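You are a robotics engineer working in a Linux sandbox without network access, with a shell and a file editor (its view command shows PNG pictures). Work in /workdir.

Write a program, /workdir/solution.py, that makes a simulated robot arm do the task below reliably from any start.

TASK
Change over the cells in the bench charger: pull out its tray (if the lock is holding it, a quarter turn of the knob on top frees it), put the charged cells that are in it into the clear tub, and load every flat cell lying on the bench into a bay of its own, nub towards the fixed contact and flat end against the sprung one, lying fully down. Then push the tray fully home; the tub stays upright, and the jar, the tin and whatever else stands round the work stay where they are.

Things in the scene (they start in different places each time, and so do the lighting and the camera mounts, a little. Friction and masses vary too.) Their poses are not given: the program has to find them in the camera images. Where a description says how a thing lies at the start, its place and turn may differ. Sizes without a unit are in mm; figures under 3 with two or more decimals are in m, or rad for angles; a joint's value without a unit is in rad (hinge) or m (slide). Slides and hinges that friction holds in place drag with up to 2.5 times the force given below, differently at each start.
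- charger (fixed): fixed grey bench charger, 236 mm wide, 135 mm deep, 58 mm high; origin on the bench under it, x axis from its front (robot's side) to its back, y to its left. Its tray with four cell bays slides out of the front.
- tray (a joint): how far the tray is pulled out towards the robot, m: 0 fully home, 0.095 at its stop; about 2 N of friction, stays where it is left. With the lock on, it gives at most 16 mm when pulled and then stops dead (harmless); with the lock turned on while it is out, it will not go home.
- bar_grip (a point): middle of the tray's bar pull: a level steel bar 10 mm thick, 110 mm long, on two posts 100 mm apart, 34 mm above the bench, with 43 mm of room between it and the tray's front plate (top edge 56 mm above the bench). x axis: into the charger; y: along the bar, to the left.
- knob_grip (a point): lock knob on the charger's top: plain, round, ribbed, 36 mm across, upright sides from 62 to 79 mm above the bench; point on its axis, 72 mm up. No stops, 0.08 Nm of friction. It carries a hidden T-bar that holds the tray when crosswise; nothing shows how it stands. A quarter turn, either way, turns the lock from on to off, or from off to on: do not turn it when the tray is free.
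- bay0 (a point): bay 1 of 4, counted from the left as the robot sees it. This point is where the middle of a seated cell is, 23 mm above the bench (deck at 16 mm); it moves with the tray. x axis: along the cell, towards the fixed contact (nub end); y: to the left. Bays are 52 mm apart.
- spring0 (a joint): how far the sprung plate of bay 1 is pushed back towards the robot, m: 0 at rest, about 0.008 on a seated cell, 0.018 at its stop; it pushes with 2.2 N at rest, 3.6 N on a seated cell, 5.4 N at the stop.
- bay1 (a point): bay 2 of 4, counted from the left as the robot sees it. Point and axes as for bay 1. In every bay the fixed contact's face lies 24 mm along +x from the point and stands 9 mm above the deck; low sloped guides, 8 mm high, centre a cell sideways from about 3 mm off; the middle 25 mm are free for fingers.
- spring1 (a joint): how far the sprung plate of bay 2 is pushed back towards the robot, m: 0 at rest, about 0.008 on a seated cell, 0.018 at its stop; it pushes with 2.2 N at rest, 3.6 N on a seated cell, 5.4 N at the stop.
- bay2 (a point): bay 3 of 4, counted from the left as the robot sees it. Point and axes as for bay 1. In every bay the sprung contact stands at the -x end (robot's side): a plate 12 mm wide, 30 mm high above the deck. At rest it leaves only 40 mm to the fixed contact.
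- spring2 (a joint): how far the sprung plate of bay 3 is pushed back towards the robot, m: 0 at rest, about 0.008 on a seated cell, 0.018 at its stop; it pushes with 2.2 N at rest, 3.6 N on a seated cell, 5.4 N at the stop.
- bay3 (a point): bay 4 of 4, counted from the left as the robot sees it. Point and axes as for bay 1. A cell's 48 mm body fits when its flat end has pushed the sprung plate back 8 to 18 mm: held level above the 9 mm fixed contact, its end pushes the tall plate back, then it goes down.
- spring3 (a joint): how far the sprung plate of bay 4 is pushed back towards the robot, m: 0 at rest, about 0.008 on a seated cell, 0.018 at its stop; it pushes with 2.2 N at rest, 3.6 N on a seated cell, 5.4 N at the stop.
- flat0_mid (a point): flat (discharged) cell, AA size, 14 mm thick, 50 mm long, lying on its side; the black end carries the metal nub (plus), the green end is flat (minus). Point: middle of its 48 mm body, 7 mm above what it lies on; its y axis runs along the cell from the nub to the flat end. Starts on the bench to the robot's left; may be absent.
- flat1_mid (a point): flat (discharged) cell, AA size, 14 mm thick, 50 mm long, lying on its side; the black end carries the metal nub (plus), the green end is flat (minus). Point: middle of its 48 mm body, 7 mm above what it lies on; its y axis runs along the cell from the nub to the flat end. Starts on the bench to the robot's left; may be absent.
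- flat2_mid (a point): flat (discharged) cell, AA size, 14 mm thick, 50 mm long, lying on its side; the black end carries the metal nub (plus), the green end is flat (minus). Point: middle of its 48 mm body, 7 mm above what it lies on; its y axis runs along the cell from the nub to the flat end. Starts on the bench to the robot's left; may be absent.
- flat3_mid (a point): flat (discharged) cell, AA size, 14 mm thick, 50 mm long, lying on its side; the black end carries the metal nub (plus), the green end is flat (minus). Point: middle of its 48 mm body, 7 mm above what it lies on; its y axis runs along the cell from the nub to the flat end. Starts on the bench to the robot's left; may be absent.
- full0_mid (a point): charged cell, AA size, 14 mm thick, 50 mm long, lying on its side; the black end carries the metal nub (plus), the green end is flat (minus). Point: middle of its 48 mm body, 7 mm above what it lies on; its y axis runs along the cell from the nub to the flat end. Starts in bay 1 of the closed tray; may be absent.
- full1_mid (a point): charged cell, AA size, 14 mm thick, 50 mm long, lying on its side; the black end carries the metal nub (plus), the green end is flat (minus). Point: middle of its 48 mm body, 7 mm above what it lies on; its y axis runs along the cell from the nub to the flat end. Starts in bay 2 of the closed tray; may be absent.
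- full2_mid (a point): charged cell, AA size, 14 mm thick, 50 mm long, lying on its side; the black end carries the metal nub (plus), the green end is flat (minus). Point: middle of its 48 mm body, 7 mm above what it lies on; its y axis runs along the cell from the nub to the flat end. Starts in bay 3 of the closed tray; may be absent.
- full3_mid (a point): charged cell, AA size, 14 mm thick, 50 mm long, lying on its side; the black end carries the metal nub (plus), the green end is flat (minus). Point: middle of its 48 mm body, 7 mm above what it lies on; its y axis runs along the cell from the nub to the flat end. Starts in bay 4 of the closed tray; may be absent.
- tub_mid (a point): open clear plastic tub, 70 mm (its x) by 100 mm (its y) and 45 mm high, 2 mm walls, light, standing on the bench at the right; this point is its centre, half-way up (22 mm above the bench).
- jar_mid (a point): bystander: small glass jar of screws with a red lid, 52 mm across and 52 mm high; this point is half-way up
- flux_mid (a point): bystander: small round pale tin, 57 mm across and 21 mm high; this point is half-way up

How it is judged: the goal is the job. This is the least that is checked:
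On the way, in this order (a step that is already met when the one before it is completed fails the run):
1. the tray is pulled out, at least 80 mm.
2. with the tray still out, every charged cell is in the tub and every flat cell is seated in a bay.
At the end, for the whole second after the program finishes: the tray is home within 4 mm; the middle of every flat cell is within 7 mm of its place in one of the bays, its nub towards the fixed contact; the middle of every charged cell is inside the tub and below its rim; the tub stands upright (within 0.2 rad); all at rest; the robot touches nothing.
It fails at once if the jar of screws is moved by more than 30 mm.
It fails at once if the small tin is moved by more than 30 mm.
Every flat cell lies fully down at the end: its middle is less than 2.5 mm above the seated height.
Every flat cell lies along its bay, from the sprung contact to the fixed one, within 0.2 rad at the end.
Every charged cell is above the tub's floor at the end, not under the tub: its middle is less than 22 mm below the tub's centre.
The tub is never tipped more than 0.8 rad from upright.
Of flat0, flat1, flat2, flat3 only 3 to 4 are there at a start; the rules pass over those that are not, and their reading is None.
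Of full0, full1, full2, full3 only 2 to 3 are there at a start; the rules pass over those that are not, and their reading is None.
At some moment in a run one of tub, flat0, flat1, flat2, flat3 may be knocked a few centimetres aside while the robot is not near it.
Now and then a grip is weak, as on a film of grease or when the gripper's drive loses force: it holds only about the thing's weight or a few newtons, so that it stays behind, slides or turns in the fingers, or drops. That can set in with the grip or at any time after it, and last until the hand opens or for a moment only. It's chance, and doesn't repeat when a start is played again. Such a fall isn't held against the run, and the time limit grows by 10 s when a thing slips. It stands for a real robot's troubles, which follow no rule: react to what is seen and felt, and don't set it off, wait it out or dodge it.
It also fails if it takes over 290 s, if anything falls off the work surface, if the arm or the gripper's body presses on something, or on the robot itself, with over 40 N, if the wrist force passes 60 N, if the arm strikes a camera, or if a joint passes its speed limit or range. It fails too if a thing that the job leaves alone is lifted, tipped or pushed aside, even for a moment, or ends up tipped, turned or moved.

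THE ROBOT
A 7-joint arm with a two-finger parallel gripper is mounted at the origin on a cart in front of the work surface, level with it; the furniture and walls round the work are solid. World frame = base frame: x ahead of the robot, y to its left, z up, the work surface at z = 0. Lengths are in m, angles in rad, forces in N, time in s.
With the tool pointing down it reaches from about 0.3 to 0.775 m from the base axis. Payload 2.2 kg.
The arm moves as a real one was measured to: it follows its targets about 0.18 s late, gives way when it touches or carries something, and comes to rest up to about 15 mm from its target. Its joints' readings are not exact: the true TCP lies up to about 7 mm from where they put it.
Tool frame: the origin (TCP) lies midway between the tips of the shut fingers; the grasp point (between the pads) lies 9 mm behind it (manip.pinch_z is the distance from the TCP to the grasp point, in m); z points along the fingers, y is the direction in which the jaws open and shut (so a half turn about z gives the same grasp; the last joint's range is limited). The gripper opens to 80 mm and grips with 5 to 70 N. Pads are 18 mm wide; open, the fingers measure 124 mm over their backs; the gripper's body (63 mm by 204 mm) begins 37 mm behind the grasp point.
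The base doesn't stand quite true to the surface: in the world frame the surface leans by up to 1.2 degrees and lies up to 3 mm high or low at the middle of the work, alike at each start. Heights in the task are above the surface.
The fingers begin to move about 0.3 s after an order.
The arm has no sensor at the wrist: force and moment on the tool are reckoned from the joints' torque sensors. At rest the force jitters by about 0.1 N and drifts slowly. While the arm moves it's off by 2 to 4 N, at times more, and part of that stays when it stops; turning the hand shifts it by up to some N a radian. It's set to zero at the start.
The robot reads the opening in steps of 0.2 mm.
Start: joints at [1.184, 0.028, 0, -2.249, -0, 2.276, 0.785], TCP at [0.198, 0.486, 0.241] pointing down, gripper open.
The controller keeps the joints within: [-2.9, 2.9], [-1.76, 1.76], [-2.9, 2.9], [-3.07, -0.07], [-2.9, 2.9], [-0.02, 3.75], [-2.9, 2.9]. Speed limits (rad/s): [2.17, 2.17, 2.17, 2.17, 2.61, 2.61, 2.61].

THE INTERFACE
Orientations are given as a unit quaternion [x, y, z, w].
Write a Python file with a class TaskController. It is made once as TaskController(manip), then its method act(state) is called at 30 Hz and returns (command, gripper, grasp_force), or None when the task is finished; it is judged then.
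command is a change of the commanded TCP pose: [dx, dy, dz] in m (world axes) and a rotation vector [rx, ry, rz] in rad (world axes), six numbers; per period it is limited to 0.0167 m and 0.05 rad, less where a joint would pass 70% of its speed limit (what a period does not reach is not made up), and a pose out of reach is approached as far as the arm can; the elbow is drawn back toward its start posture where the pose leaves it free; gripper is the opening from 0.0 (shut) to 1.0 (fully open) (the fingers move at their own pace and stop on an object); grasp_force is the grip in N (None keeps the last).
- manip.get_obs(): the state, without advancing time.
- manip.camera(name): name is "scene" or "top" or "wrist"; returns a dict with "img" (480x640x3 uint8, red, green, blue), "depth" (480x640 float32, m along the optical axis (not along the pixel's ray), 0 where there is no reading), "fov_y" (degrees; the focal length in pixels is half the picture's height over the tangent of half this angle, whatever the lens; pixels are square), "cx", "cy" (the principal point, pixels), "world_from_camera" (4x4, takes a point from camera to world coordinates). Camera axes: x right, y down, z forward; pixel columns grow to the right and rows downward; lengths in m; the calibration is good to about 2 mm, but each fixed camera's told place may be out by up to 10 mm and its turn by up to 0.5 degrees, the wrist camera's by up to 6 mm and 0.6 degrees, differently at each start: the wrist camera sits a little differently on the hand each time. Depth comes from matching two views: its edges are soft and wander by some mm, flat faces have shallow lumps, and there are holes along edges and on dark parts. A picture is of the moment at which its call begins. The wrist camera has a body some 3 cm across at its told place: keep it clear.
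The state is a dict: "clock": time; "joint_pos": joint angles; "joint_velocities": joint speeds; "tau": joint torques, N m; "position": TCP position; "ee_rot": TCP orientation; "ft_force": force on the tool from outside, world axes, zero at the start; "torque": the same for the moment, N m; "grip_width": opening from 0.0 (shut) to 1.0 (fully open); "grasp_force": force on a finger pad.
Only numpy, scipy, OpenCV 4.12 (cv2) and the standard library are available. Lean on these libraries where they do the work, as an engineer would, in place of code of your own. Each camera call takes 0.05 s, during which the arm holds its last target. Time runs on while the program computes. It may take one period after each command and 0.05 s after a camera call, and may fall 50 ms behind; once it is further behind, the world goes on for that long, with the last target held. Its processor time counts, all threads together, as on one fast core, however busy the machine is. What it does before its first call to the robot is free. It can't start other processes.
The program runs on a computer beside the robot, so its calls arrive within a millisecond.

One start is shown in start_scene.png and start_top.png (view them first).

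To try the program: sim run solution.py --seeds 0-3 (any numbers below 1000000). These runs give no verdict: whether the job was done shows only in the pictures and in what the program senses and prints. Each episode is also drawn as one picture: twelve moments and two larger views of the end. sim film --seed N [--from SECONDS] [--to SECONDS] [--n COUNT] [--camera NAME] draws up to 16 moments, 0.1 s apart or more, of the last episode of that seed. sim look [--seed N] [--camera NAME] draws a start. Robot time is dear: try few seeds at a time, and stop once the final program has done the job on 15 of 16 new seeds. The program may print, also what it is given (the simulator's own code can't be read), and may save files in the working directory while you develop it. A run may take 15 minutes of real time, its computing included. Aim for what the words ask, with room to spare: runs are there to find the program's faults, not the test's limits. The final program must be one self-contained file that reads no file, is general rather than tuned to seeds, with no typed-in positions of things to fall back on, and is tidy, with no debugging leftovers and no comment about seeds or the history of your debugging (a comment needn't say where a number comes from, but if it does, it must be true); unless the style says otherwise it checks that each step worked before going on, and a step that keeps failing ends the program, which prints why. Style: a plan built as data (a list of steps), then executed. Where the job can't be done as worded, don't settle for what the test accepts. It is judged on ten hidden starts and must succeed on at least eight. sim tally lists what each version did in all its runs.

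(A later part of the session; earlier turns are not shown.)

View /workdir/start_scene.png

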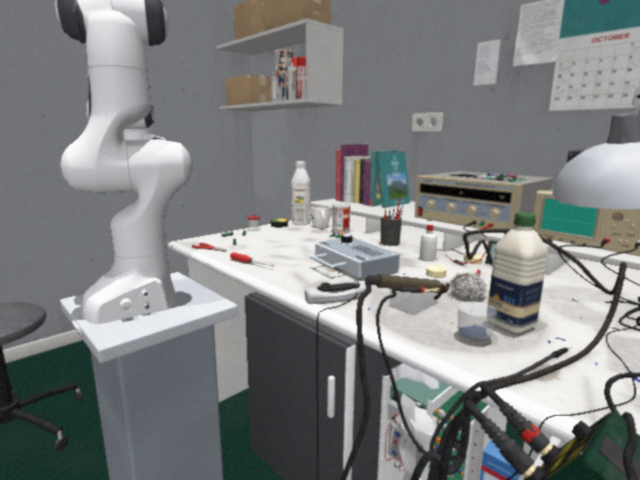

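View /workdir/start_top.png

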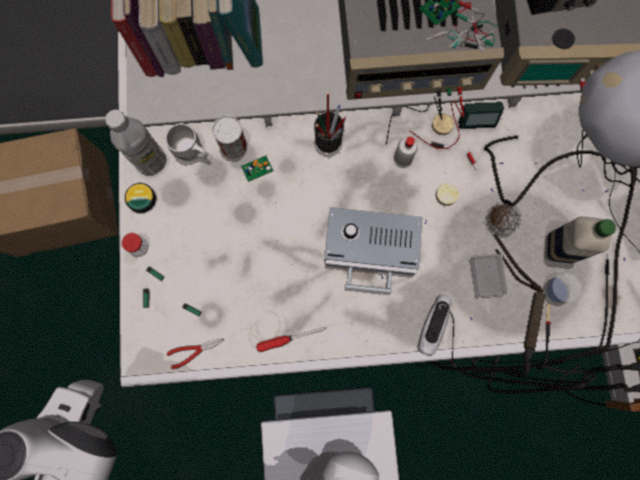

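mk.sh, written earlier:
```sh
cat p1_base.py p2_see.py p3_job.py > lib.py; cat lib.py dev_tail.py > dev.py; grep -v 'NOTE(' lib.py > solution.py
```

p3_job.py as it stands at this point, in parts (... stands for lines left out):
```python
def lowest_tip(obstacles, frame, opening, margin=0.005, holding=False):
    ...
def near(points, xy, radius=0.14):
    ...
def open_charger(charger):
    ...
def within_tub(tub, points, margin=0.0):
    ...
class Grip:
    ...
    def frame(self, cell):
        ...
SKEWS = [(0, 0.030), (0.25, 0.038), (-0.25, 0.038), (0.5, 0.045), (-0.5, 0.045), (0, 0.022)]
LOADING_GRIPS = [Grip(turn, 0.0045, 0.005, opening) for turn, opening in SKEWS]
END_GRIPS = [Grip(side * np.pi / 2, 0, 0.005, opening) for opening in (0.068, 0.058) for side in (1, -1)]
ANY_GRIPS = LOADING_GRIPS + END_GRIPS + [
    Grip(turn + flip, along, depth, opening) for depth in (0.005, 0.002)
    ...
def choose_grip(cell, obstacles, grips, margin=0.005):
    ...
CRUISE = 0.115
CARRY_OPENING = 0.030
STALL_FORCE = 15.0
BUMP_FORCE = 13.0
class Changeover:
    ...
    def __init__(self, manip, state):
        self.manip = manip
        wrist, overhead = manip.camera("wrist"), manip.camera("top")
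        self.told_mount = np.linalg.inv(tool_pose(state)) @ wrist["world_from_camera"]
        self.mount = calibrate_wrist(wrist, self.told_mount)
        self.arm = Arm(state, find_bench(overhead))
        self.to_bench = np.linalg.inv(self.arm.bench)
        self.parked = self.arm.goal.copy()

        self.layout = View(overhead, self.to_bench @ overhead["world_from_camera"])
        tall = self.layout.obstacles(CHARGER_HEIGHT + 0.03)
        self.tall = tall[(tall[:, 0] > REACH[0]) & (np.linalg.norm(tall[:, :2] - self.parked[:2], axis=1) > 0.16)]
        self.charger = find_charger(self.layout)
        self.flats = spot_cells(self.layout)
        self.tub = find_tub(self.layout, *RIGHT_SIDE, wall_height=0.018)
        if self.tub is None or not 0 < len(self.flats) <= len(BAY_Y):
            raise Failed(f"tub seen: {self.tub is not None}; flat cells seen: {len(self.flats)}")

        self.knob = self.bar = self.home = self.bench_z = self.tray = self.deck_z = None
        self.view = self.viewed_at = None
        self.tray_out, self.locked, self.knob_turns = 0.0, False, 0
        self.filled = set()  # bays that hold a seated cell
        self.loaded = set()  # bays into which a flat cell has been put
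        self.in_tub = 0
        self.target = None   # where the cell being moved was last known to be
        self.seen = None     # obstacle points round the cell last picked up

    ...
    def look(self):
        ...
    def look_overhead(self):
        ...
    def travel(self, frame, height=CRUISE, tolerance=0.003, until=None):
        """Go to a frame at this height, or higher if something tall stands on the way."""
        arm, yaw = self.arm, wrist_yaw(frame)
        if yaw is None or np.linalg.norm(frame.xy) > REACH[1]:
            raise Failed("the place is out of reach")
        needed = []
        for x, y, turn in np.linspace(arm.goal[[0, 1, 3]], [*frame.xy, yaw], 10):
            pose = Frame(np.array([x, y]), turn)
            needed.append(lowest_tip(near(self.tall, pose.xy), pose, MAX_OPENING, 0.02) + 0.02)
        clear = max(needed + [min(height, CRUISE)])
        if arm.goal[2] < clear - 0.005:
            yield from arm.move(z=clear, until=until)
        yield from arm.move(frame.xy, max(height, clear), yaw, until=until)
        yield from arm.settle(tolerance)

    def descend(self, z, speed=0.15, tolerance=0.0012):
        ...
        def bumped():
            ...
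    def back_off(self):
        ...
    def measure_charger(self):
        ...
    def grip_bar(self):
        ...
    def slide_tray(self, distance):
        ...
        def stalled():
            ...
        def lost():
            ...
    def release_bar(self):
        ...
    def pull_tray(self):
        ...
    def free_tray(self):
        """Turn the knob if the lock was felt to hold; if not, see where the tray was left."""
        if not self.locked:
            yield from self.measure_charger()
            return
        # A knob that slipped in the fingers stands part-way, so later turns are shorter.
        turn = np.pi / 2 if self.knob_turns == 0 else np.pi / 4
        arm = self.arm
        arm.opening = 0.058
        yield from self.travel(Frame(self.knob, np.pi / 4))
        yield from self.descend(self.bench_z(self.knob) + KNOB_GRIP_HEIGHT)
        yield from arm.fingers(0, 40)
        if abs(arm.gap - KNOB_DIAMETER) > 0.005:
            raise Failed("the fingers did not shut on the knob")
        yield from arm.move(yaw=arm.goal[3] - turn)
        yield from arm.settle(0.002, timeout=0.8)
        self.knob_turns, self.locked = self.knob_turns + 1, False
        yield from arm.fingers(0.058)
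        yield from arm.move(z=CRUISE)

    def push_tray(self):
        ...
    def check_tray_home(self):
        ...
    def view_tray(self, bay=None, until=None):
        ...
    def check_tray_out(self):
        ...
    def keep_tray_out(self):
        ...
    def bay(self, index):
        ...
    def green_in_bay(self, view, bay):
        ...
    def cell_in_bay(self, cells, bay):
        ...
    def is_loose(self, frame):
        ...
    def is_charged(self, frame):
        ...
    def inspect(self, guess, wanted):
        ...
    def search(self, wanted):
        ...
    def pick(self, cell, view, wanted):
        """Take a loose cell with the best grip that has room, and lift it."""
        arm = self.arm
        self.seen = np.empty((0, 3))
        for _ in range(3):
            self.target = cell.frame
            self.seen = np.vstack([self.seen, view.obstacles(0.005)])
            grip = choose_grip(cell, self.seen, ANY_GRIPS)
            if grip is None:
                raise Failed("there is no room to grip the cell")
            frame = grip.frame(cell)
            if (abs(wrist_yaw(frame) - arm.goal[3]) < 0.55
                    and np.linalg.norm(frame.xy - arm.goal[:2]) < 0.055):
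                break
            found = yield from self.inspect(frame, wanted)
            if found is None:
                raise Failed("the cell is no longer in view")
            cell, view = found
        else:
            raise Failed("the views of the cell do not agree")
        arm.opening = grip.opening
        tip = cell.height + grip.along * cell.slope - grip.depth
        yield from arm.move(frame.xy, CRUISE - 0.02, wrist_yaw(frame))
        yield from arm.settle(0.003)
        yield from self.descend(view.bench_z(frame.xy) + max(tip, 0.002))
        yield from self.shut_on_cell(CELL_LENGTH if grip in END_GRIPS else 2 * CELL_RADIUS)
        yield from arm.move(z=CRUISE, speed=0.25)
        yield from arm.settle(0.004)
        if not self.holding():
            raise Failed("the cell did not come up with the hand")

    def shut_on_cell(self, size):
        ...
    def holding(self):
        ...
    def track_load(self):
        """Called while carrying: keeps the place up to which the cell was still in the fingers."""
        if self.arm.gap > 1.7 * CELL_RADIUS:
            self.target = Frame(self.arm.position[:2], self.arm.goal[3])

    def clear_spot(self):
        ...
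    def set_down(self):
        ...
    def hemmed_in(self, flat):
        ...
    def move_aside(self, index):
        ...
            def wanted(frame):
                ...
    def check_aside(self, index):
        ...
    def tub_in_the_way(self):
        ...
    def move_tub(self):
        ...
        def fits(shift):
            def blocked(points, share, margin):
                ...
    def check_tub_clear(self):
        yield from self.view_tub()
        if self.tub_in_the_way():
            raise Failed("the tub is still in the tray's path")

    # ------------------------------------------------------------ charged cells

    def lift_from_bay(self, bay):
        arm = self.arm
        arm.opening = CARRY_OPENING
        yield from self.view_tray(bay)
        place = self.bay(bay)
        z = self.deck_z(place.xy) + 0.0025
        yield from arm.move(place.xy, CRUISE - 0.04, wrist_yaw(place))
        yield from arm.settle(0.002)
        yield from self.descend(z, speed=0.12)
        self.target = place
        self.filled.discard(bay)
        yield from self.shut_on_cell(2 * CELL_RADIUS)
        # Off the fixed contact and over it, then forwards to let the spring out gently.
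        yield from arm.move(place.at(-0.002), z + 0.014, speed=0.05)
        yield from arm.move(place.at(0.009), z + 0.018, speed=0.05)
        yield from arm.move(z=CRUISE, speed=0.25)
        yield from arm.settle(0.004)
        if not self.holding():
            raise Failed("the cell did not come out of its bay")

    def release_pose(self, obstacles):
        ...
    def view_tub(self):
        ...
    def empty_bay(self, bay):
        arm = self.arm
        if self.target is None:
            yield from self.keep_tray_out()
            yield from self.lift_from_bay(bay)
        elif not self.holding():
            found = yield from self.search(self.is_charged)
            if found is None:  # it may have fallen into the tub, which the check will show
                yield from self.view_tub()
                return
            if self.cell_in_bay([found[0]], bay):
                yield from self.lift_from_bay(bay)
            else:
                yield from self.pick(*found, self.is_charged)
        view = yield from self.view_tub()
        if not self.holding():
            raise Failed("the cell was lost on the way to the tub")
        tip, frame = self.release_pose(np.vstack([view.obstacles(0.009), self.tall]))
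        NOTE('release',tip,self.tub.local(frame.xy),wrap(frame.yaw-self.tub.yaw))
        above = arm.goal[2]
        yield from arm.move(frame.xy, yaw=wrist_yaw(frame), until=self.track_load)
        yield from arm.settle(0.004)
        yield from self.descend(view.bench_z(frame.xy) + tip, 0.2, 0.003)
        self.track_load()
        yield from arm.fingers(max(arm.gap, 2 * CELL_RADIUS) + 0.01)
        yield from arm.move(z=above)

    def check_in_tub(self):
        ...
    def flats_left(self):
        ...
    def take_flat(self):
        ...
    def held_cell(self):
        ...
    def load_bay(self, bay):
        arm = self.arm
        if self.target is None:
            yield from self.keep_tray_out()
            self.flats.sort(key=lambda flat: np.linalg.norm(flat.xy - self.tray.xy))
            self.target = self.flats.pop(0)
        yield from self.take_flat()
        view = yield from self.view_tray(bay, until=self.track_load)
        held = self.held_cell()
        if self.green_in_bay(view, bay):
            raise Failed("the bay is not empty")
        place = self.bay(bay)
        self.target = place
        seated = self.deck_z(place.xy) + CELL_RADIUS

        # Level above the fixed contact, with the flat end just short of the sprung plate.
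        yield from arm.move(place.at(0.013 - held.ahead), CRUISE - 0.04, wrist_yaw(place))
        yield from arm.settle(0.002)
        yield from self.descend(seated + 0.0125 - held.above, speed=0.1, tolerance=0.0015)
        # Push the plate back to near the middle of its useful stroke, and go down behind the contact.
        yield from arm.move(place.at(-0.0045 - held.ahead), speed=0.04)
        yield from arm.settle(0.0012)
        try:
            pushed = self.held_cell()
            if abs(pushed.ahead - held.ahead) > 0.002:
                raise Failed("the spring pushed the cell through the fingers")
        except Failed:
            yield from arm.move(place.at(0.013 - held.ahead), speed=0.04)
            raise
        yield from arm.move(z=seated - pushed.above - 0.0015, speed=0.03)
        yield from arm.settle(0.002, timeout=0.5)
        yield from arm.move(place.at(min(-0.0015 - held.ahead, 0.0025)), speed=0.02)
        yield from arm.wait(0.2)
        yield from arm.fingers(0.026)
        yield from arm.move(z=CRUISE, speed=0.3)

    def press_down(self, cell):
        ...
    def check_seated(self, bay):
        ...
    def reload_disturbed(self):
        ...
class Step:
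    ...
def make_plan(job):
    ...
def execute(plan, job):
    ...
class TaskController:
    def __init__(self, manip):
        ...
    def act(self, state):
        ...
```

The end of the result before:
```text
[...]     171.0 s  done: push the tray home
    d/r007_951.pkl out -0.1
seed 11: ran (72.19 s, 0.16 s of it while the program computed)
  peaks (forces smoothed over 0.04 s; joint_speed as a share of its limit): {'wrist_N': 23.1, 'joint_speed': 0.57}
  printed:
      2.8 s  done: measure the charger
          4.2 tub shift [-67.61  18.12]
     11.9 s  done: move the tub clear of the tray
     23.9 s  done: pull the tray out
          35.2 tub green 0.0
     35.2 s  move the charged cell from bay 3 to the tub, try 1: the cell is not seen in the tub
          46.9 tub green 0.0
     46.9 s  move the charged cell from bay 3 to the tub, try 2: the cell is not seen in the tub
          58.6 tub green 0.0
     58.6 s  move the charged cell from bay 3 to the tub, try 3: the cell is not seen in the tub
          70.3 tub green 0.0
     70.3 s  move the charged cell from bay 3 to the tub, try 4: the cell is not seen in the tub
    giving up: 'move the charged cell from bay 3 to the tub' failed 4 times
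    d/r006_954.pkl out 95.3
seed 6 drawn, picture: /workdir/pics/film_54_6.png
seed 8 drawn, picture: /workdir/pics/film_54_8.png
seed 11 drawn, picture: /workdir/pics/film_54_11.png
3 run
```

```bash
cd /workdir; python3 - <<'E'
s=open('p3_job.py').read()
def rep(a,b,n=1):
    global s
    assert s.count(a)>=1,a
    s=s.replace(a,b)
rep("        if self.arm.gap > 1.7 * CELL_RADIUS:","        if self.arm.opening == 0 and self.arm.gap > 1.7 * CELL_RADIUS:")
rep('''        # A knob that slipped in the fingers stands part-way, so later turns are shorter.
        turn = np.pi / 2 if self.knob_turns == 0 else np.pi / 4
''','')
rep("arm.goal[3] - turn)","arm.goal[3] - np.pi / 2)")
rep("self.knob_turns, self.locked = self.knob_turns + 1, False","self.locked = False")
rep("self.tray_out, self.locked, self.knob_turns = 0.0, False, 0","self.tray_out, self.locked = 0.0, False")
open('p3_job.py','w').write(s)
E
cat > inj_tail.py <<'E'

import sys
POINTS={'shoot':('lift_from_bay','0.009',0.0),'lift':('lift_from_bay','z=CRUISE',.1),'carry_tub':('view_tub','frame.xy, max',.25),
 'carry_tray':('view_tray','frame.xy, max',.8),'down_bay':('load_bay','z=z',.3),'pushed':('load_bay','-0.0045',.6),'lower':('load_bay','seated - pushed',0.),'pick':('pick','z=CRUISE, speed',.3)}
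TODO=[];INJ=[9e9]
import linecache
_mv=Arm.move
def mv(s,*a,**k):
    f=sys._getframe(1);line=linecache.getline(f.f_code.co_filename,f.f_lineno);names=[]
    while f: names.append(f.f_code.co_name);f=f.f_back
    if TODO and s.opening==0 and s.gap>.012 and J[0].target is not None:
        fn,txt,dt=POINTS[TODO[0]]
        if fn in names[:2] and txt in line and DONE[0]!=(J[0].in_tub,len(J[0].loaded)):
            DONE[0]=(J[0].in_tub,len(J[0].loaded));INJ[0]=now()+dt;NOTE('INJECT',TODO.pop(0))
    return (yield from _mv(s,*a,**k))
DONE=[None];Arm.move=mv
_T2=TaskController
class TaskController(_T2):
    def act(s,st):
        first=s.job is None
        c=_T2.act(s,st)
        if first:
            k=int(np.argmin([np.linalg.norm(s.job.charger.xy-np.array(p)) for p,_ in CASES]));TODO.extend(CASES[k][1]);print(TODO)
        if c and 0<=now()-INJ[0]<.5: c=(c[0],.024/.08,c[2])
        return c
E
cat > c1.py <<'E'
CASES=[((.663,-.116),['lift','carry_tray','pushed']),((.606,-.079),['carry_tub','down_bay','pick']),((.564,.037),['shoot','lower','carry_tray']),((.622,-.044),['carry_tub','pushed','down_bay'])]
E
sh mk.sh; cat dev.py inj_tail.py c1.py > inj.py; sim run inj.py --seeds 6,11,2,3 | grep -v -e ' 0.0 choose'
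```

```text
seed 6: ran (81.83 s, 0.49 s of it while the program computed)
  peaks (forces smoothed over 0.04 s; joint_speed as a share of its limit): {'wrist_N': 21.27, 'joint_speed': 0.45}
  printed:
    ['lift', 'carry_tray', 'pushed']
      3.1 s  done: measure the charger
          4.6 tub shift [ 15.53 -57.96]
     12.3 s  done: move the tub clear of the tray
     23.0 s  done: pull the tray out
     30.1 s  move the charged cell from bay 4 to the tub, try 1: the cell did not come out of its bay
          37.2 INJECT lift
     38.3 s  move the charged cell from bay 4 to the tub, try 2: the cell did not come out of its bay
          39.9 choose_grip Grip(turn=0, along=0.0045, depth=0.005, opening=0.03)
          45.3 release 0.041 [0. 0.] -0.524
          49.1 tub green 0.814
     49.1 s  done: move the charged cell from bay 4 to the tub
          58.0 release 0.041 [0. 0.] -0.524
          61.9 tub green 1.628
     61.9 s  done: move the charged cell from bay 1 to the tub
          64.2 choose_grip Grip(turn=0, along=0.0045, depth=0.005, opening=0.03)
     68.7 s  load a flat cell into bay 4, try 1: the cell did not come up with the hand
          70.2 choose_grip Grip(turn=0, along=0.0045, depth=0.005, opening=0.03)
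          74.7 find_held_cell -5.4 4.3 0.021 True
          74.7 INJECT carry_tray
          76.8 find_held_cell None
     76.8 s  load a flat cell into bay 4, try 2: the cell has left the fingers
          78.4 choose_grip None
     78.4 s  load a flat cell into bay 4, try 3: there is no room to grip the cell
          80.0 choose_grip None
     80.0 s  load a flat cell into bay 4, try 4: there is no room to grip the cell
    giving up: 'load a flat cell into bay 4' failed 4 times
    d/r008_38.pkl out 95.0
seed 11: ran (166.92 s, 0.5 s of it while the program computed)
  peaks (forces smoothed over 0.04 s; joint_speed as a share of its limit): {'wrist_N': 20.94, 'joint_speed': 0.61}
  printed:
    ['carry_tub', 'down_bay', 'pick']
      2.8 s  done: measure the charger
          4.2 tub shift [-67.61  18.12]
     12.3 s  done: move the tub clear of the tray
     24.3 s  done: pull the tray out
          30.9 INJECT carry_tub
     32.2 s  move the charged cell from bay 3 to the tub, try 1: the cell was lost on the way to the tub
          40.5 choose_grip Grip(turn=3.391592653589793, along=0, depth=0.002, opening=0.038)
          44.5 choose_grip Grip(turn=3.391592653589793, along=0, depth=0.002, opening=0.038)
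          50.8 release 0.036 [0. 0.] -1.047
          54.8 tub green 0.973
     54.8 s  done: move the charged cell from bay 3 to the tub
          63.8 release 0.053 [-0.01  0.  ] -1.047
          67.6 tub green 1.895
     67.6 s  done: move the charged cell from bay 1 to the tub
          69.5 choose_grip Grip(turn=0, along=0.0045, depth=0.005, opening=0.03)
          74.2 find_held_cell -4.0 4.7 0.013 True
          75.7 find_held_cell -3.9 4.7 0.014 True
          77.7 INJECT down_bay
          81.5 find_held_cell 1.9 -2.5 0.254 True
     82.3 s  load a flat cell into bay 4, try 1: the cell has shifted in the fingers
          83.8 find_held_cell 1.9 -2.5 0.262 True
          83.8 find_held_cell 1.9 -2.5 0.262 True
          91.3 choose_grip Grip(turn=0, along=0.0045, depth=0.005, opening=0.03)
          95.9 find_held_cell -5.3 4.0 0.024 True
          97.5 find_held_cell -5.7 4.0 0.021 True
          102.7 find_held_cell -5.6 4.1 0.022 True
          107.4 seated [ 0.79 -0.39] 0.17 0.004
    107.4 s  done: load a flat cell into bay 4
          109.7 choose_grip Grip(turn=0, along=0.0045, depth=0.005, opening=0.03)
          111.4 choose_grip Grip(turn=0, along=0.0045, depth=0.005, opening=0.03)
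          115.1 INJECT pick
    116.4 s  load a flat cell into bay 3, try 1: the cell did not come up with the hand
          117.9 choose_grip Grip(turn=0, along=0.0045, depth=0.005, opening=0.03)
          122.5 find_held_cell -5.9 3.9 0.025 True
          124.6 find_held_cell -6.0 4.0 0.022 True
          129.7 find_held_cell -5.6 4.1 0.023 True
          134.3 seated [ 0.98 -0.87] 0.233 0.01
    134.3 s  done: load a flat cell into bay 3
          137.0 choose_grip Grip(turn=0, along=0.0045, depth=0.005, opening=0.03)
          141.5 find_held_cell -5.2 4.1 0.005 True
          144.2 find_held_cell -5.2 4.2 0.005 True
          149.5 find_held_cell -5.4 4.2 0.005 True
          154.0 seated [ 1.06 -1.4 ] 0.481 -0.007
    154.0 s  done: load a flat cell into bay 2
    154.9 s  done: look over the loaded bays
    165.3 s  done: push the tray home
    d/r011_37.pkl out 0.3
seed 2: ran (170.36 s, 0.34 s of it while the program computed)
  peaks (forces smoothed over 0.04 s; joint_speed as a share of its limit): {'wrist_N': 18.35, 'joint_speed': 0.58}
  printed:
    ['carry_tub', 'pushed', 'down_bay']
      3.0 s  done: measure the charger
     11.4 s  pull the tray out, try 1: the lock holds the tray
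     31.6 s  done: pull the tray out
          38.3 INJECT carry_tub
     40.0 s  move the charged cell from bay 3 to the tub, try 1: the cell was lost on the way to the tub
          48.1 choose_grip Grip(turn=0, along=0.0045, depth=0.005, opening=0.03)
          54.1 release 0.041 [0. 0.] -2.618
          58.0 tub green 0.817
     58.0 s  done: move the charged cell from bay 3 to the tub
          67.0 release 0.041 [0. 0.] -2.618
          70.8 tub green 1.545
     70.8 s  done: move the charged cell from bay 2 to the tub
          73.3 choose_grip Grip(turn=0, along=0.0045, depth=0.005, opening=0.03)
          77.6 find_held_cell -7.0 4.7 0.009 True
          79.8 find_held_cell -6.9 4.7 0.009 True
          83.2 INJECT pushed
          85.0 find_held_cell None
     85.8 s  load a flat cell into bay 4, try 1: the cell has left the fingers
          93.5 choose_grip Grip(turn=0, along=0.0045, depth=0.005, opening=0.03)
          98.1 find_held_cell -7.8 4.0 0.021 True
          99.8 find_held_cell -7.7 4.1 0.022 True
          104.8 find_held_cell -7.9 4.1 0.017 True
          109.5 seated [ 0.92 -0.51] 0.098 0.007
    109.5 s  done: load a flat cell into bay 4
          116.5 choose_grip Grip(turn=0, along=0.0045, depth=0.005, opening=0.03)
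          121.4 find_held_cell -6.6 4.5 0.015 True
          123.2 find_held_cell -6.6 4.6 0.017 True
          125.0 INJECT down_bay
          128.7 find_held_cell -10.4 -2.4 0.269 True
    129.5 s  load a flat cell into bay 3, try 1: the cell has shifted in the fingers
          131.3 find_held_cell -10.2 -2.3 0.271 True
          131.3 find_held_cell -10.2 -2.3 0.271 True
          138.5 choose_grip Grip(turn=0, along=0.0045, depth=0.005, opening=0.03)
          142.7 find_held_cell -7.4 4.4 0.012 True
          144.1 find_held_cell -7.4 4.4 0.012 True
          149.2 find_held_cell -7.3 4.5 0.014 True
          153.8 seated [ 0.77 -0.79] 0.099 0.003
    153.8 s  done: load a flat cell into bay 3
    157.1 s  load a flat cell into bay 2, try 1: the flat cell is not to be found
    161.2 s  load a flat cell into bay 2, try 2: the flat cell is not to be found
    164.7 s  load a flat cell into bay 2, try 3: the flat cell is not to be found
    168.4 s  load a flat cell into bay 2, try 4: the flat cell is not to be found
    giving up: 'load a flat cell into bay 2' failed 4 times
    d/r010_35.pkl out 95.3
seed 3: ran (115.87 s, 0.41 s of it while the program computed)
  peaks (forces smoothed over 0.04 s; joint_speed as a share of its limit): {'wrist_N': 14.27, 'joint_speed': 0.57}
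  printed:
    ['carry_tub', 'pushed', 'down_bay']
      3.0 s  done: measure the charger
     14.2 s  done: pull the tray out
          20.9 INJECT carry_tub
     22.8 s  move the charged cell from bay 2 to the tub, try 1: the cell was lost on the way to the tub
          31.3 choose_grip Grip(turn=0.5, along=-0.008, depth=0.005, opening=0.045)
          37.5 release 0.036 [0. 0.] 1.571
          41.5 tub green 0.847
     41.5 s  done: move the charged cell from bay 2 to the tub
          52.0 release 0.041 [-0.01 -0.  ] -1.571
          56.5 tub green 1.711
     56.5 s  done: move the charged cell from bay 1 to the tub
          59.0 choose_grip Grip(turn=0, along=0.0045, depth=0.005, opening=0.03)
          63.5 find_held_cell -6.3 4.6 0.005 True
          66.8 find_held_cell -6.5 4.7 0.002 True
          69.8 INJECT pushed
          72.0 find_held_cell 28.5 2.5 -0.231 False
     72.7 s  load a flat cell into bay 4, try 1: the cell has left the fingers
          80.5 choose_grip Grip(turn=0.25, along=0.0045, depth=0.005, opening=0.038)
          85.5 find_held_cell -5.3 4.5 0.017 True
          87.7 find_held_cell -5.3 4.5 0.018 True
          93.0 find_held_cell -5.4 4.5 0.012 True
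          97.3 seated [ 0.92 -0.18] 0.026 -0.004
     97.3 s  done: load a flat cell into bay 4
    101.2 s  load a flat cell into bay 3, try 1: the flat cell is not to be found
    105.7 s  load a flat cell into bay 3, try 2: the flat cell is not to be found
    109.8 s  load a flat cell into bay 3, try 3: the flat cell is not to be found
    114.0 s  load a flat cell into bay 3, try 4: the flat cell is not to be found
    giving up: 'load a flat cell into bay 3' failed 4 times
    d/r009_36.pkl out 95.1
seed 2 drawn, picture: /workdir/pics/film_58_2.png
seed 3 drawn, picture: /workdir/pics/film_58_3.png
seed 6 drawn, picture: /workdir/pics/film_58_6.png
seed 11 drawn, picture: /workdir/pics/film_58_11.png
4 run
```

```bash
cd /workdir; cat > rv.py <<'E'
from lib import *
import pickle,sys
def load(n):
    import glob
    L,S=pickle.load(open(glob.glob(f'd/r{int(n):03d}_*')[0],'rb'))
    return L,[(t,dict(h,img=cv2.imdecode(h['img'],1),depth=cv2.imdecode(h['depth'],-1).astype('f4')/1e4),c,T) for t,h,c,T in S]
if __name__=='__main__':
    ims=[]
    for a in sys.argv[1:]:
        n,ts=a.split(':');L,S=load(n);print(n,[round(s[0],1) for s in S])
        for t in ts.split(','):
            s=min(S,key=lambda s:abs(s[0]-float(t)));im=s[1]['img'][...,::-1].copy();cv2.putText(im,'%s %.1f'%(n,s[0]),(5,25),0,.8,(0,0,255),2);ims.append(im)
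    while len(ims)%3: ims.append(ims[0]*0)
    cv2.imwrite('a.png',np.vstack([np.hstack(ims[i:i+3]) for i in range(0,len(ims),3)]))
E
python3 rv.py 8:39.9,78.4 10:41.5,45,85,87.3,90.5 9:24,72,74,77.5,101.2
```

View /workdir/a.png

```text
8 [0, 3.1, 4.6, 12.3, 23.0, 24.4, 31.6, 32.7, 38.3, 39.9, 44.1, 45.3, 49.1, 50.9, 56.5, 58.0, 61.9, 64.2, 70.2, 74.7, 76.8, 78.4, 80.0]
10 [0, 3.0, 31.6, 32.5, 38.3, 40.0, 42.0, 45.1, 48.1, 52.6, 54.1, 58.0, 59.7, 65.2, 67.0, 70.8, 73.3, 77.6, 79.8, 85.0, 87.9, 90.3, 93.5, 98.1, 99.8, 104.8, 109.5, 111.5, 114.3, 116.5, 121.4, 123.2, 128.7, 131.3, 132.7, 138.5, 142.7, 144.1, 149.2, 153.8, 155.6, 157.1, 159.8, 161.2, 163.2, 164.7, 166.9, 168.4]
9 [0, 3.0, 14.2, 15.3, 20.9, 22.8, 24.7, 27.9, 31.3, 35.8, 37.5, 41.5, 44.7, 50.1, 52.0, 56.5, 59.0, 63.5, 66.8, 72.0, 75.2, 78.0, 80.5, 85.5, 87.7, 93.0, 97.3, 99.4, 101.2, 103.9, 105.7, 108.0, 109.8, 112.2, 114.0]
```

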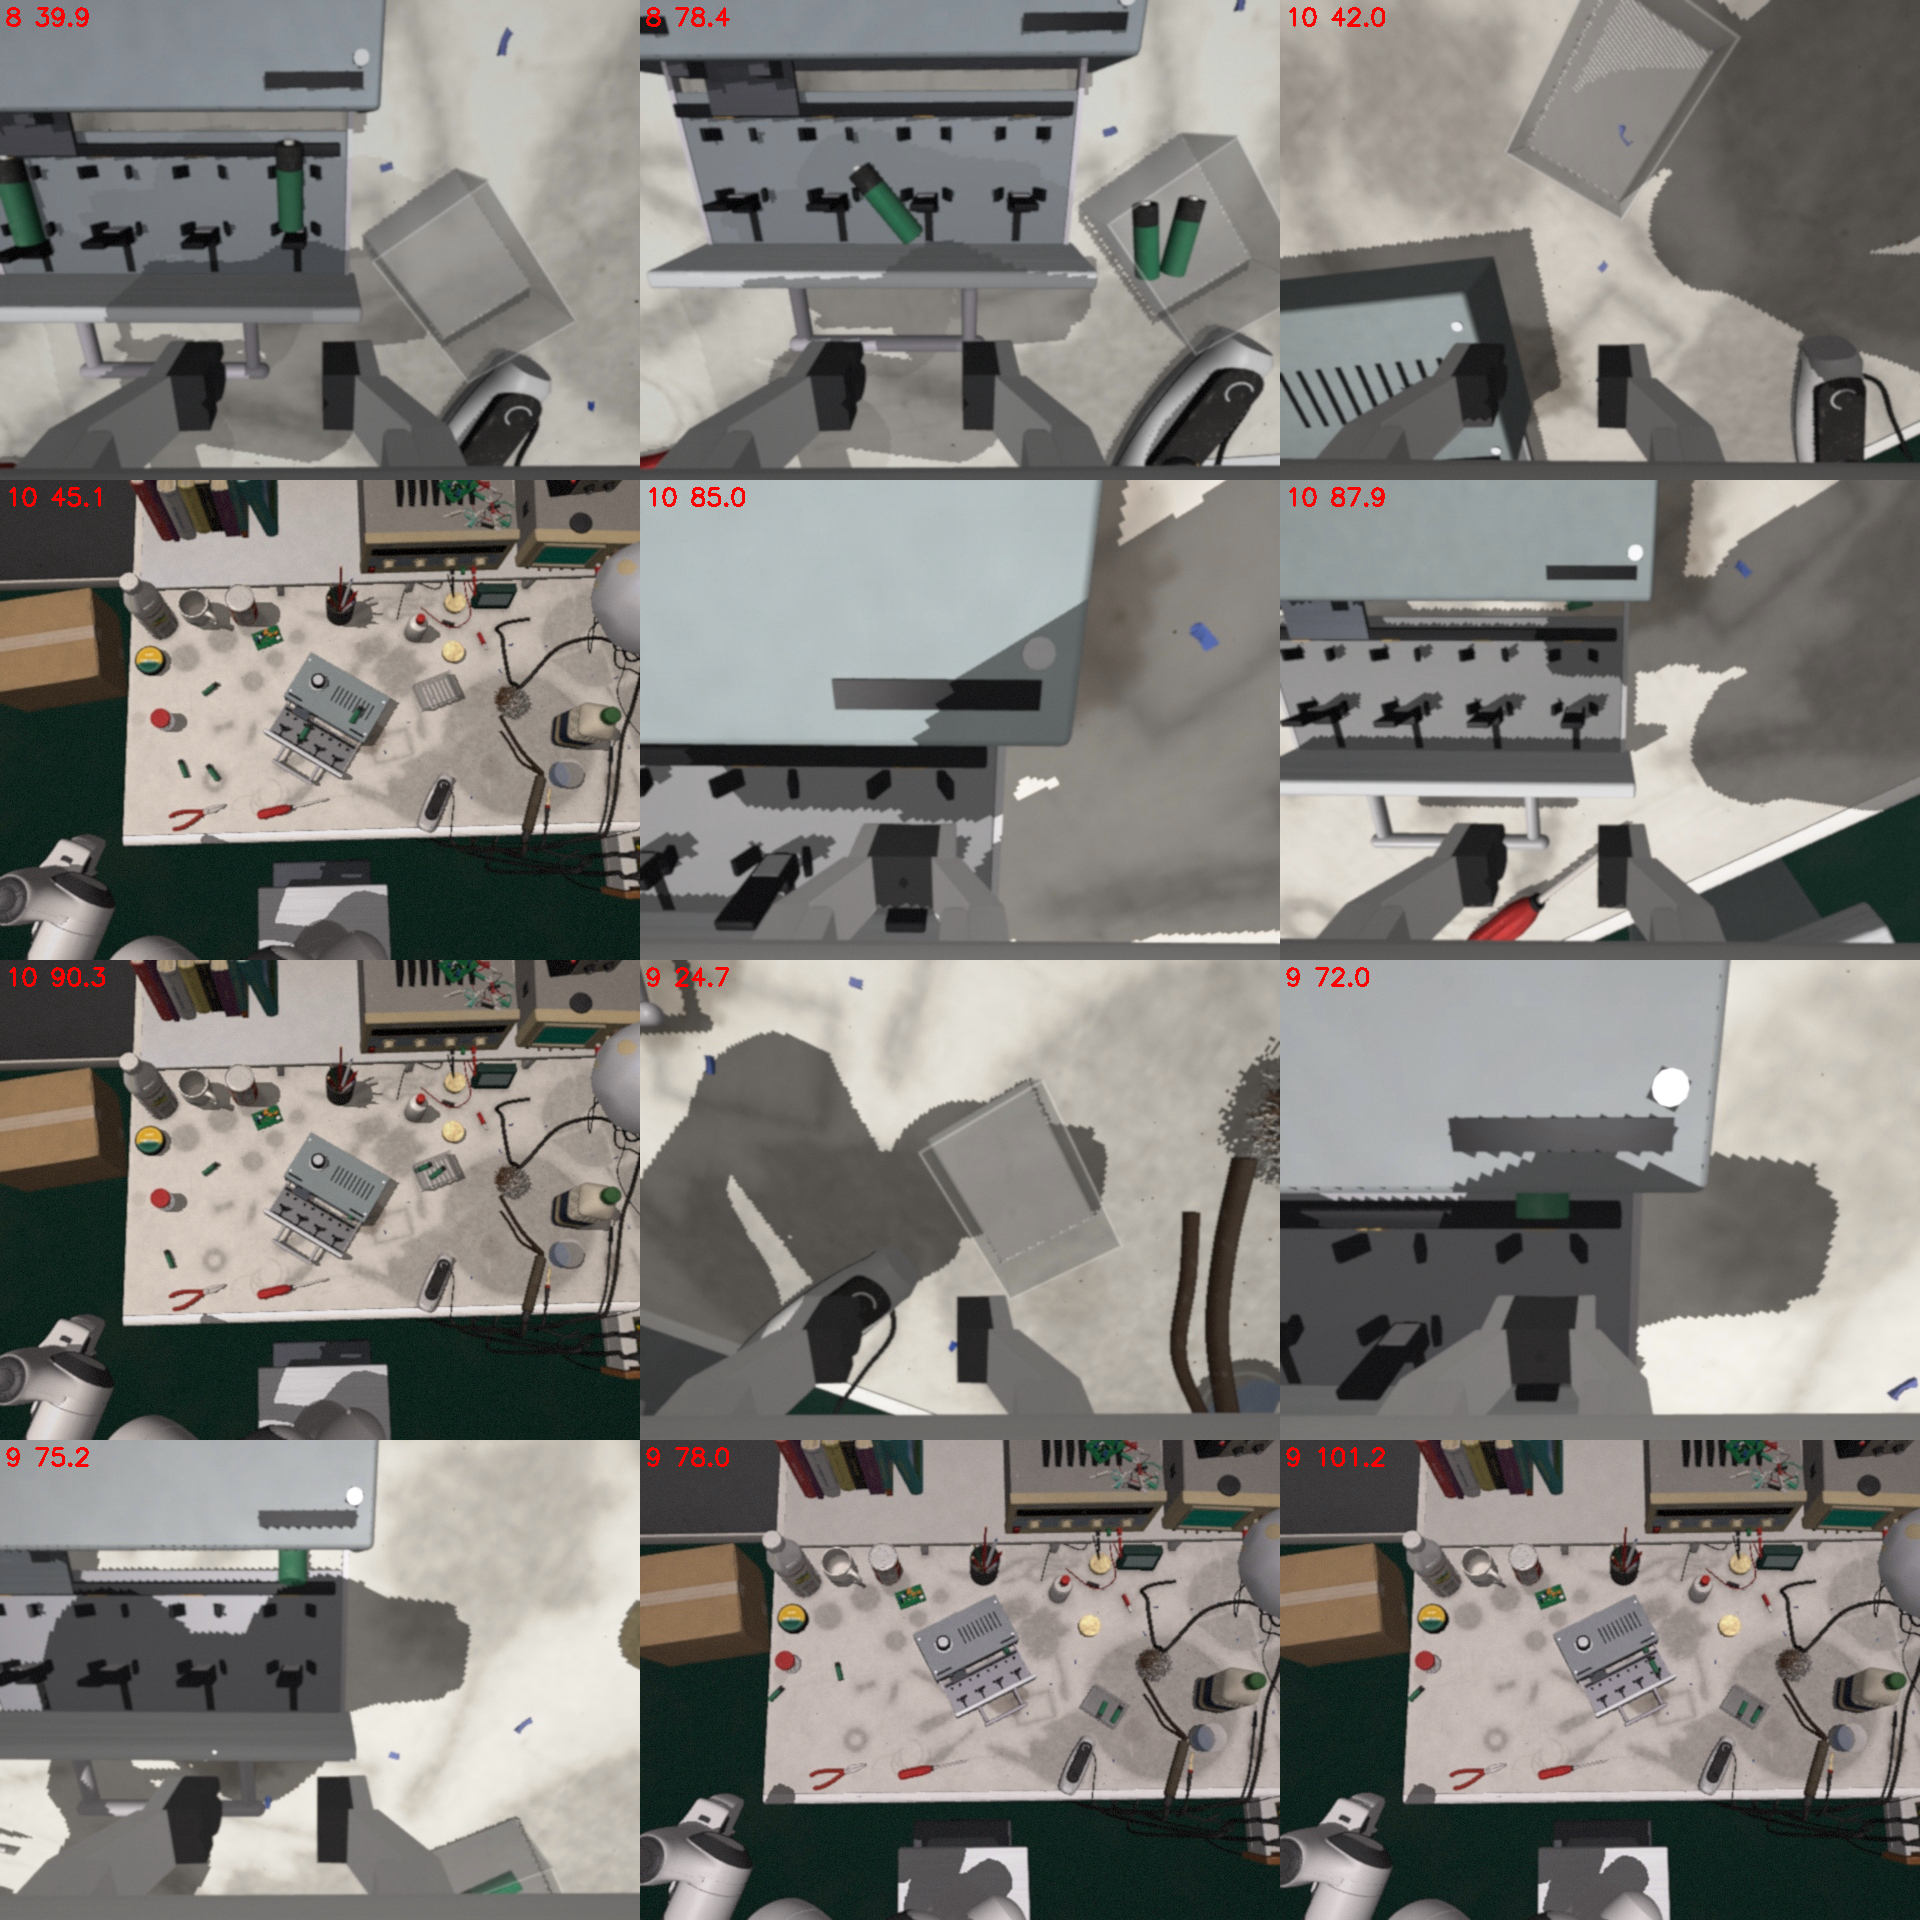

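```bash
cd /workdir; cat > a10.py <<'E'
from rv import *
np.set_printoptions(precision=1,suppress=True,linewidth=200)
L,S=load(10)
t,shot,cam,T=min(S,key=lambda s:abs(s[0]-42))
v=View(shot,cam,T);P=v.in_tool[(shot['depth']>0)&(shot['depth']<.125)]*1e3
g=min(L,key=lambda l:abs(l['clock']-t))['grip_width']*40
for z in range(0,-52,-4):
    for sg in (1,-1):
        m=(abs(P[:,2]-z+2)<2)&(P[:,0]>4)&(P[:,0]<14)&(sg*P[:,1]>0)
        if m.sum()>10: print(z-2,sg,np.percentile(abs(P[m,1])-g,[1,99]),np.percentile(P[m,0],[50,95]))
t0=101
c=Frame(np.zeros(2),[l for l in L if l['clock']>104][0]['goal'][3]);c.xy=[l for l in L if l['clock']>104.6][0]['goal'][:2]
for l in L[::3]:
    if 101.5<l['clock']<108.5: print('%.1f'%l['clock'],c.local(l['goal'])*1e3,'%.1f'%(l['goal'][2]*1e3),c.local(l['pos'])*1e3,'%.1f'%(l['pos'][2]*1e3),l['trim'][:3]*1e3,l['ft_force'],'%.1f'%(l['grip_width']*80))
E
python3 a10.py
```

```text
-2 1 [-0.  15.1] [7.7 8.2]
-2 -1 [-0.3 16.1] [7.4 8.1]
-6 1 [ 0.2 13.8] [8.6 9.3]
-6 -1 [-0.5 14.9] [8.4 9.2]
-10 1 [ 0.1 14.5] [8.7 9.3]
-10 -1 [-0.2 15.1] [8.6 9.3]
-14 1 [ 0.2 14.2] [8.6 9.4]
-14 -1 [-0.5 15.3] [8.5 9.3]
-18 1 [ 0.3 16. ] [8.  9.3]
-18 -1 [-0.5 16. ] [7.8 9.3]
-22 1 [ 8.4 19.2] [8.7 9.6]
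-22 -1 [ 8.2 21. ] [8.6 9.7]
-26 1 [10.9 23.2] [ 9. 10.]
-26 -1 [10.4 22.4] [ 8.7 10. ]
-30 1 [13.  24.6] [ 9.5 10.5]
-30 -1 [12.7 25.4] [ 9.2 10.4]
-34 1 [12.  25.9] [ 9.9 10.8]
-34 -1 [12.9 27. ] [ 9.9 10.9]
-38 1 [11.3 51.5] [10.2 11.1]
-38 -1 [10.5 26.9] [10. 11.]
-42 1 [-2.5 59.6] [10.2 11.2]
-42 -1 [-7.4 28.7] [10.2 11.1]
-46 1 [-10.2  57. ] [12.2 13.8]
-46 -1 [-14.   29.2] [12.1 13.8]
101.5 [17.5 -0. ] 52.3 [16.8 -0.6] 70.3 [ 0.5  2.3 -0.2] [-2.9 -2.9 -0.5] 14.1
101.7 [17.5 -0. ] 42.5 [16.4 -0.6] 64.2 [ 0.5  2.3 -0.2] [-3.  -1.2  1.4] 14.1
101.8 [17.5 -0. ] 34.0 [15.6 -0.8] 55.6 [ 0.5  2.3 -0.2] [-1.4 -2.1  1.5] 14.1
101.8 [17.5 -0. ] 28.3 [14.9 -1.1] 45.6 [ 0.5  2.3 -0.2] [-3.6 -2.4  0.3] 14.1
102.0 [17.5 -0. ] 26.3 [14.8 -1.3] 36.1 [ 0.5  2.3 -0.2] [-2.3 -1.  -1.1] 14.1
102.0 [17.5 -0. ] 26.3 [15.  -1.3] 28.7 [ 0.7  2.3 -0.1] [-2.1 -1.3 -1.8] 14.1
102.2 [17.5 -0. ] 26.3 [15.4 -1.2] 24.9 [1.1 2.3 0.1] [-3.5 -2.  -0.1] 14.1
102.2 [17.5 -0. ] 26.3 [16.7 -0.5] 25.1 [1.4 2.3 0.4] [-4.1 -0.8  0.2] 14.1
102.3 [17.5 -0. ] 26.3 [17.9  0.2] 26.0 [1.4 2.3 0.5] [-3.7 -1.8 -2.1] 14.1
102.5 [17.5 -0. ] 26.3 [18.4  0.5] 26.7 [1.2 2.3 0.5] [-3.2 -0.9 -1.2] 14.1
102.5 [17.5 -0. ] 26.3 [18.8  0.5] 27.2 [1.  2.3 0.3] [-2.6 -2.2 -0.5] 14.1
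102.7 [17.4 -0. ] 26.3 [18.6  0.4] 27.1 [0.8 2.4 0.2] [-2.8 -2.6  0.1] 14.1
102.8 [16. -0.] 26.3 [18.1  0.2] 26.8 [0.6 2.4 0.1] [-3.2 -2.7 -0.3] 14.1
102.8 [13.1 -0. ] 26.3 [17.4 -0. ] 26.4 [0.6 2.4 0. ] [-2.8 -3.4 -0.9] 14.1
103.0 [ 9.4 -0. ] 26.3 [16.1 -0.2] 25.9 [0.6 2.4 0. ] [-2.6 -3.3 -1.3] 14.1
103.0 [ 5.6 -0. ] 26.3 [14.  -0.3] 25.6 [0.6 2.4 0. ] [-2.7 -2.2 -1. ] 14.1
103.2 [ 2.3 -0. ] 26.3 [11.2 -0.3] 25.5 [0.6 2.4 0. ] [-1.  -2.9 -1. ] 14.1
103.2 [ 0.4 -0. ] 26.3 [10.  -0.3] 26.1 [0.6 2.4 0. ] [-0.6 -2.9 -2.3] 14.1
103.3 [0. 0.] 26.3 [ 8.4 -0.4] 26.6 [0.4 2.6 0. ] [ 1.  -3.2 -2.1] 14.1
103.5 [0. 0.] 26.3 [ 6.5 -0.4] 27.0 [-0.4  3.2 -0.1] [ 1.4 -3.5 -2.3] 14.1
103.5 [0. 0.] 26.3 [ 5.5 -0.3] 27.5 [-1.3  3.8 -0.3] [ 0.6 -3.6 -1.1] 14.1
103.7 [0. 0.] 26.3 [ 4.6 -0.3] 27.7 [-2.   4.3 -0.5] [ 0.2 -3.5 -1.6] 14.1
103.8 [0. 0.] 26.3 [ 3.8 -0.3] 27.6 [-2.6  4.7 -0.8] [ 0.6 -3.6 -1.6] 14.1
103.8 [0. 0.] 26.3 [ 3.3 -0.3] 27.6 [-3.1  5.1 -1. ] [ 0.6 -3.2 -1.4] 14.1
104.0 [0. 0.] 26.3 [ 3.1 -0.3] 27.5 [-3.5  5.4 -1.3] [ 0.5 -3.4 -0.6] 14.1
104.0 [0. 0.] 26.3 [ 3.  -0.3] 27.5 [-3.9  5.8 -1.5] [ 1.  -3.7 -0.4] 14.1
104.2 [0. 0.] 26.3 [ 2.8 -0.2] 27.4 [-4.4  6.1 -1.7] [ 1.7 -3.5  0.5] 14.1
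104.2 [0. 0.] 26.3 [ 2.3 -0.1] 27.2 [-4.7  6.4 -1.9] [ 1.4 -3.5  0.4] 14.1
104.3 [0. 0.] 26.3 [ 1.9 -0. ] 27.0 [-5.   6.6 -2. ] [ 1.5 -3.  -0.3] 14.1
104.5 [0. 0.] 26.3 [1.7 0. ] 26.9 [-5.3  6.7 -2.1] [ 1.2 -2.7 -0.6] 14.1
104.5 [0. 0.] 26.3 [1.6 0. ] 26.9 [-5.6  6.9 -2.3] [ 1.4 -2.2 -0.4] 14.1
104.7 [0. 0.] 26.3 [1.5 0.1] 26.8 [-5.8  7.  -2.4] [ 1.9 -2.1 -0.5] 14.1
104.8 [0. 0.] 26.3 [1.3 0.1] 26.8 [-6.   7.2 -2.5] [ 1.5 -2.9 -0.9] 14.1
104.8 [0. 0.] 26.2 [1.1 0.1] 26.7 [-6.2  7.3 -2.5] [ 1.6 -3.2 -0.6] 14.1
105.0 [0. 0.] 25.3 [0.9 0.2] 26.6 [-6.4  7.3 -2.6] [ 1.9 -3.7  0.2] 14.1
105.1 [0. 0.] 23.3 [0.8 0.2] 26.5 [-6.5  7.4 -2.7] [ 1.4 -3.7 -0.1] 14.1
105.2 [0. 0.] 20.7 [0.8 0.3] 26.0 [-6.5  7.4 -2.7] [ 0.3 -3.9  0.2] 14.1
105.3 [0. 0.] 17.8 [0.5 0.4] 24.6 [-6.5  7.4 -2.7] [ 0.5 -3.4  0.2] 14.1
105.4 [0. 0.] 15.2 [0.1 0.4] 22.4 [-6.5  7.4 -2.7] [ 1.2 -4.6  1.9] 14.1
105.5 [0. 0.] 13.3 [-0.5  0.3] 19.7 [-6.5  7.4 -2.7] [ 1.1 -3.2  1.5] 14.1
105.6 [0. 0.] 12.3 [-0.8  0.2] 16.9 [-6.5  7.3 -2.7] [ 1.3 -3.9  2.6] 14.1
105.7 [0. 0.] 12.3 [-0.8  0.1] 14.6 [-6.4  7.2 -2.9] [ 0.8 -4.5  0.9] 14.1
105.8 [0. 0.] 12.3 [-0.5  0.3] 13.4 [-6.3  7.2 -3. ] [-1.  -5.2  5.1] 14.1
105.9 [-0.4 -0. ] 12.3 [-0.5  0.3] 13.4 [-6.3  7.1 -3.2] [-0.6 -5.4  4.7] 14.1
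106.0 [-0.7 -0. ] 12.3 [-0.5  0.3] 13.4 [-6.2  7.  -3.4] [-0.8 -5.1  4.8] 14.1
106.1 [-0.7 -0. ] 12.3 [-0.5  0.2] 13.4 [-6.2  6.9 -3.6] [-0.2 -5.1  5.1] 14.1
106.2 [-0.7 -0. ] 12.3 [-0.5  0.2] 13.4 [-6.2  6.9 -3.8] [-0.2 -5.1  5. ] 14.1
106.3 [-0.7 -0. ] 12.3 [-0.5  0.3] 13.4 [-6.2  6.9 -3.8] [-0.4 -5.   4.9] 14.1
106.4 [-0.7 -0. ] 12.3 [-0.5  0.3] 13.4 [-6.2  6.9 -3.8] [-0.4 -5.2  5. ] 14.1
106.5 [-0.7 -0. ] 12.3 [-0.5  0.2] 13.4 [-6.2  6.9 -3.8] [-0.5 -5.2  5. ] 14.1
106.6 [-0.7 -0. ] 12.3 [-1.4  0.6] 13.0 [-6.2  6.9 -3.8] [-3.2 -3.2 -0.2] 17.2
106.7 [-0.7 -0. ] 12.3 [-4.   1.9] 12.0 [-6.2  6.9 -3.8] [-4.4 -1.1 -1.1] 24.5
106.8 [-0.7 -0. ] 12.3 [-5.3  2.6] 11.6 [-6.2  6.9 -3.8] [-4.  -0.9  0.4] 25.7
106.9 [-0.7 -0. ] 14.3 [-5.5  2.6] 11.6 [-5.9  6.3 -3.7] [-3.3 -0.4  0.2] 25.9
107.0 [-0.7 -0. ] 24.8 [-5.5  2.6] 11.6 [-5.9  6.3 -3.7] [-2.9 -0.1  0.8] 25.9
107.1 [-0.7 -0. ] 42.3 [-5.6  2.6] 12.6 [-5.9  6.3 -3.7] [-2.8 -2.2  0.2] 25.9
107.2 [-0.7 -0. ] 63.6 [-5.2  2.8] 18.9 [-5.9  6.3 -3.7] [-3.   0.5 -0.9] 25.9
107.3 [-0.7 -0. ] 85.0 [-3.7  3.8] 32.8 [-5.9  6.3 -3.7] [-2.5 -0.5 -2.9] 25.9
107.4 [-0.7 -0. ] 102.5 [-1.9  5. ] 53.5 [-5.9  6.3 -3.7] [-2.6  0.3 -1.7] 25.9
107.5 [-0.7 -0. ] 112.9 [-1.   5.7] 77.4 [-5.9  6.3 -3.7] [-1.4 -1.4 -0. ] 25.9
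107.6 [-1.   0.4] 115.0 [-1.9  5.6] 98.9 [-5.9  6.3 -3.7] [-2.1 -0.6  0.5] 25.9
107.7 [-5.3  5.9] 115.0 [-3.5  4.8] 113.0 [-5.9  6.3 -3.7] [-1.8 -1.7 -0.1] 25.9
107.8 [-13.   15.6] 115.0 [-6.1  4. ] 117.3 [-5.9  6.3 -3.7] [-3.3 -1.6  0.4] 25.9
107.9 [-20.6  25.3] 115.0 [-11.2   5.9] 115.4 [-5.9  6.3 -3.7] [-3.4 -1.5 -0.5] 25.9
108.0 [-24.9  30.8] 115.0 [-18.2  13.3] 113.5 [-5.9  6.3 -3.7] [-2.7 -3.3 -0.3] 25.9
108.1 [-25.2  31.2] 115.0 [-24.6  24. ] 113.1 [-5.9  6.3 -3.7] [-3.6 -3.6  1.1] 25.9
108.2 [-25.2  31.2] 115.0 [-29.3  31.9] 112.7 [-5.7  6.  -3.6] [-2.8 -2.5 -0.9] 25.9
108.3 [-25.2  31.2] 115.0 [-31.1  34.6] 112.4 [-5.1  5.  -3.1] [-2.3 -0.7 -0.2] 25.9
108.4 [-25.2  31.2] 115.0 [-31.1  34.6] 112.5 [-4.6  3.9 -2.7] [-2.3 -1.5 -0.2] 25.9
```

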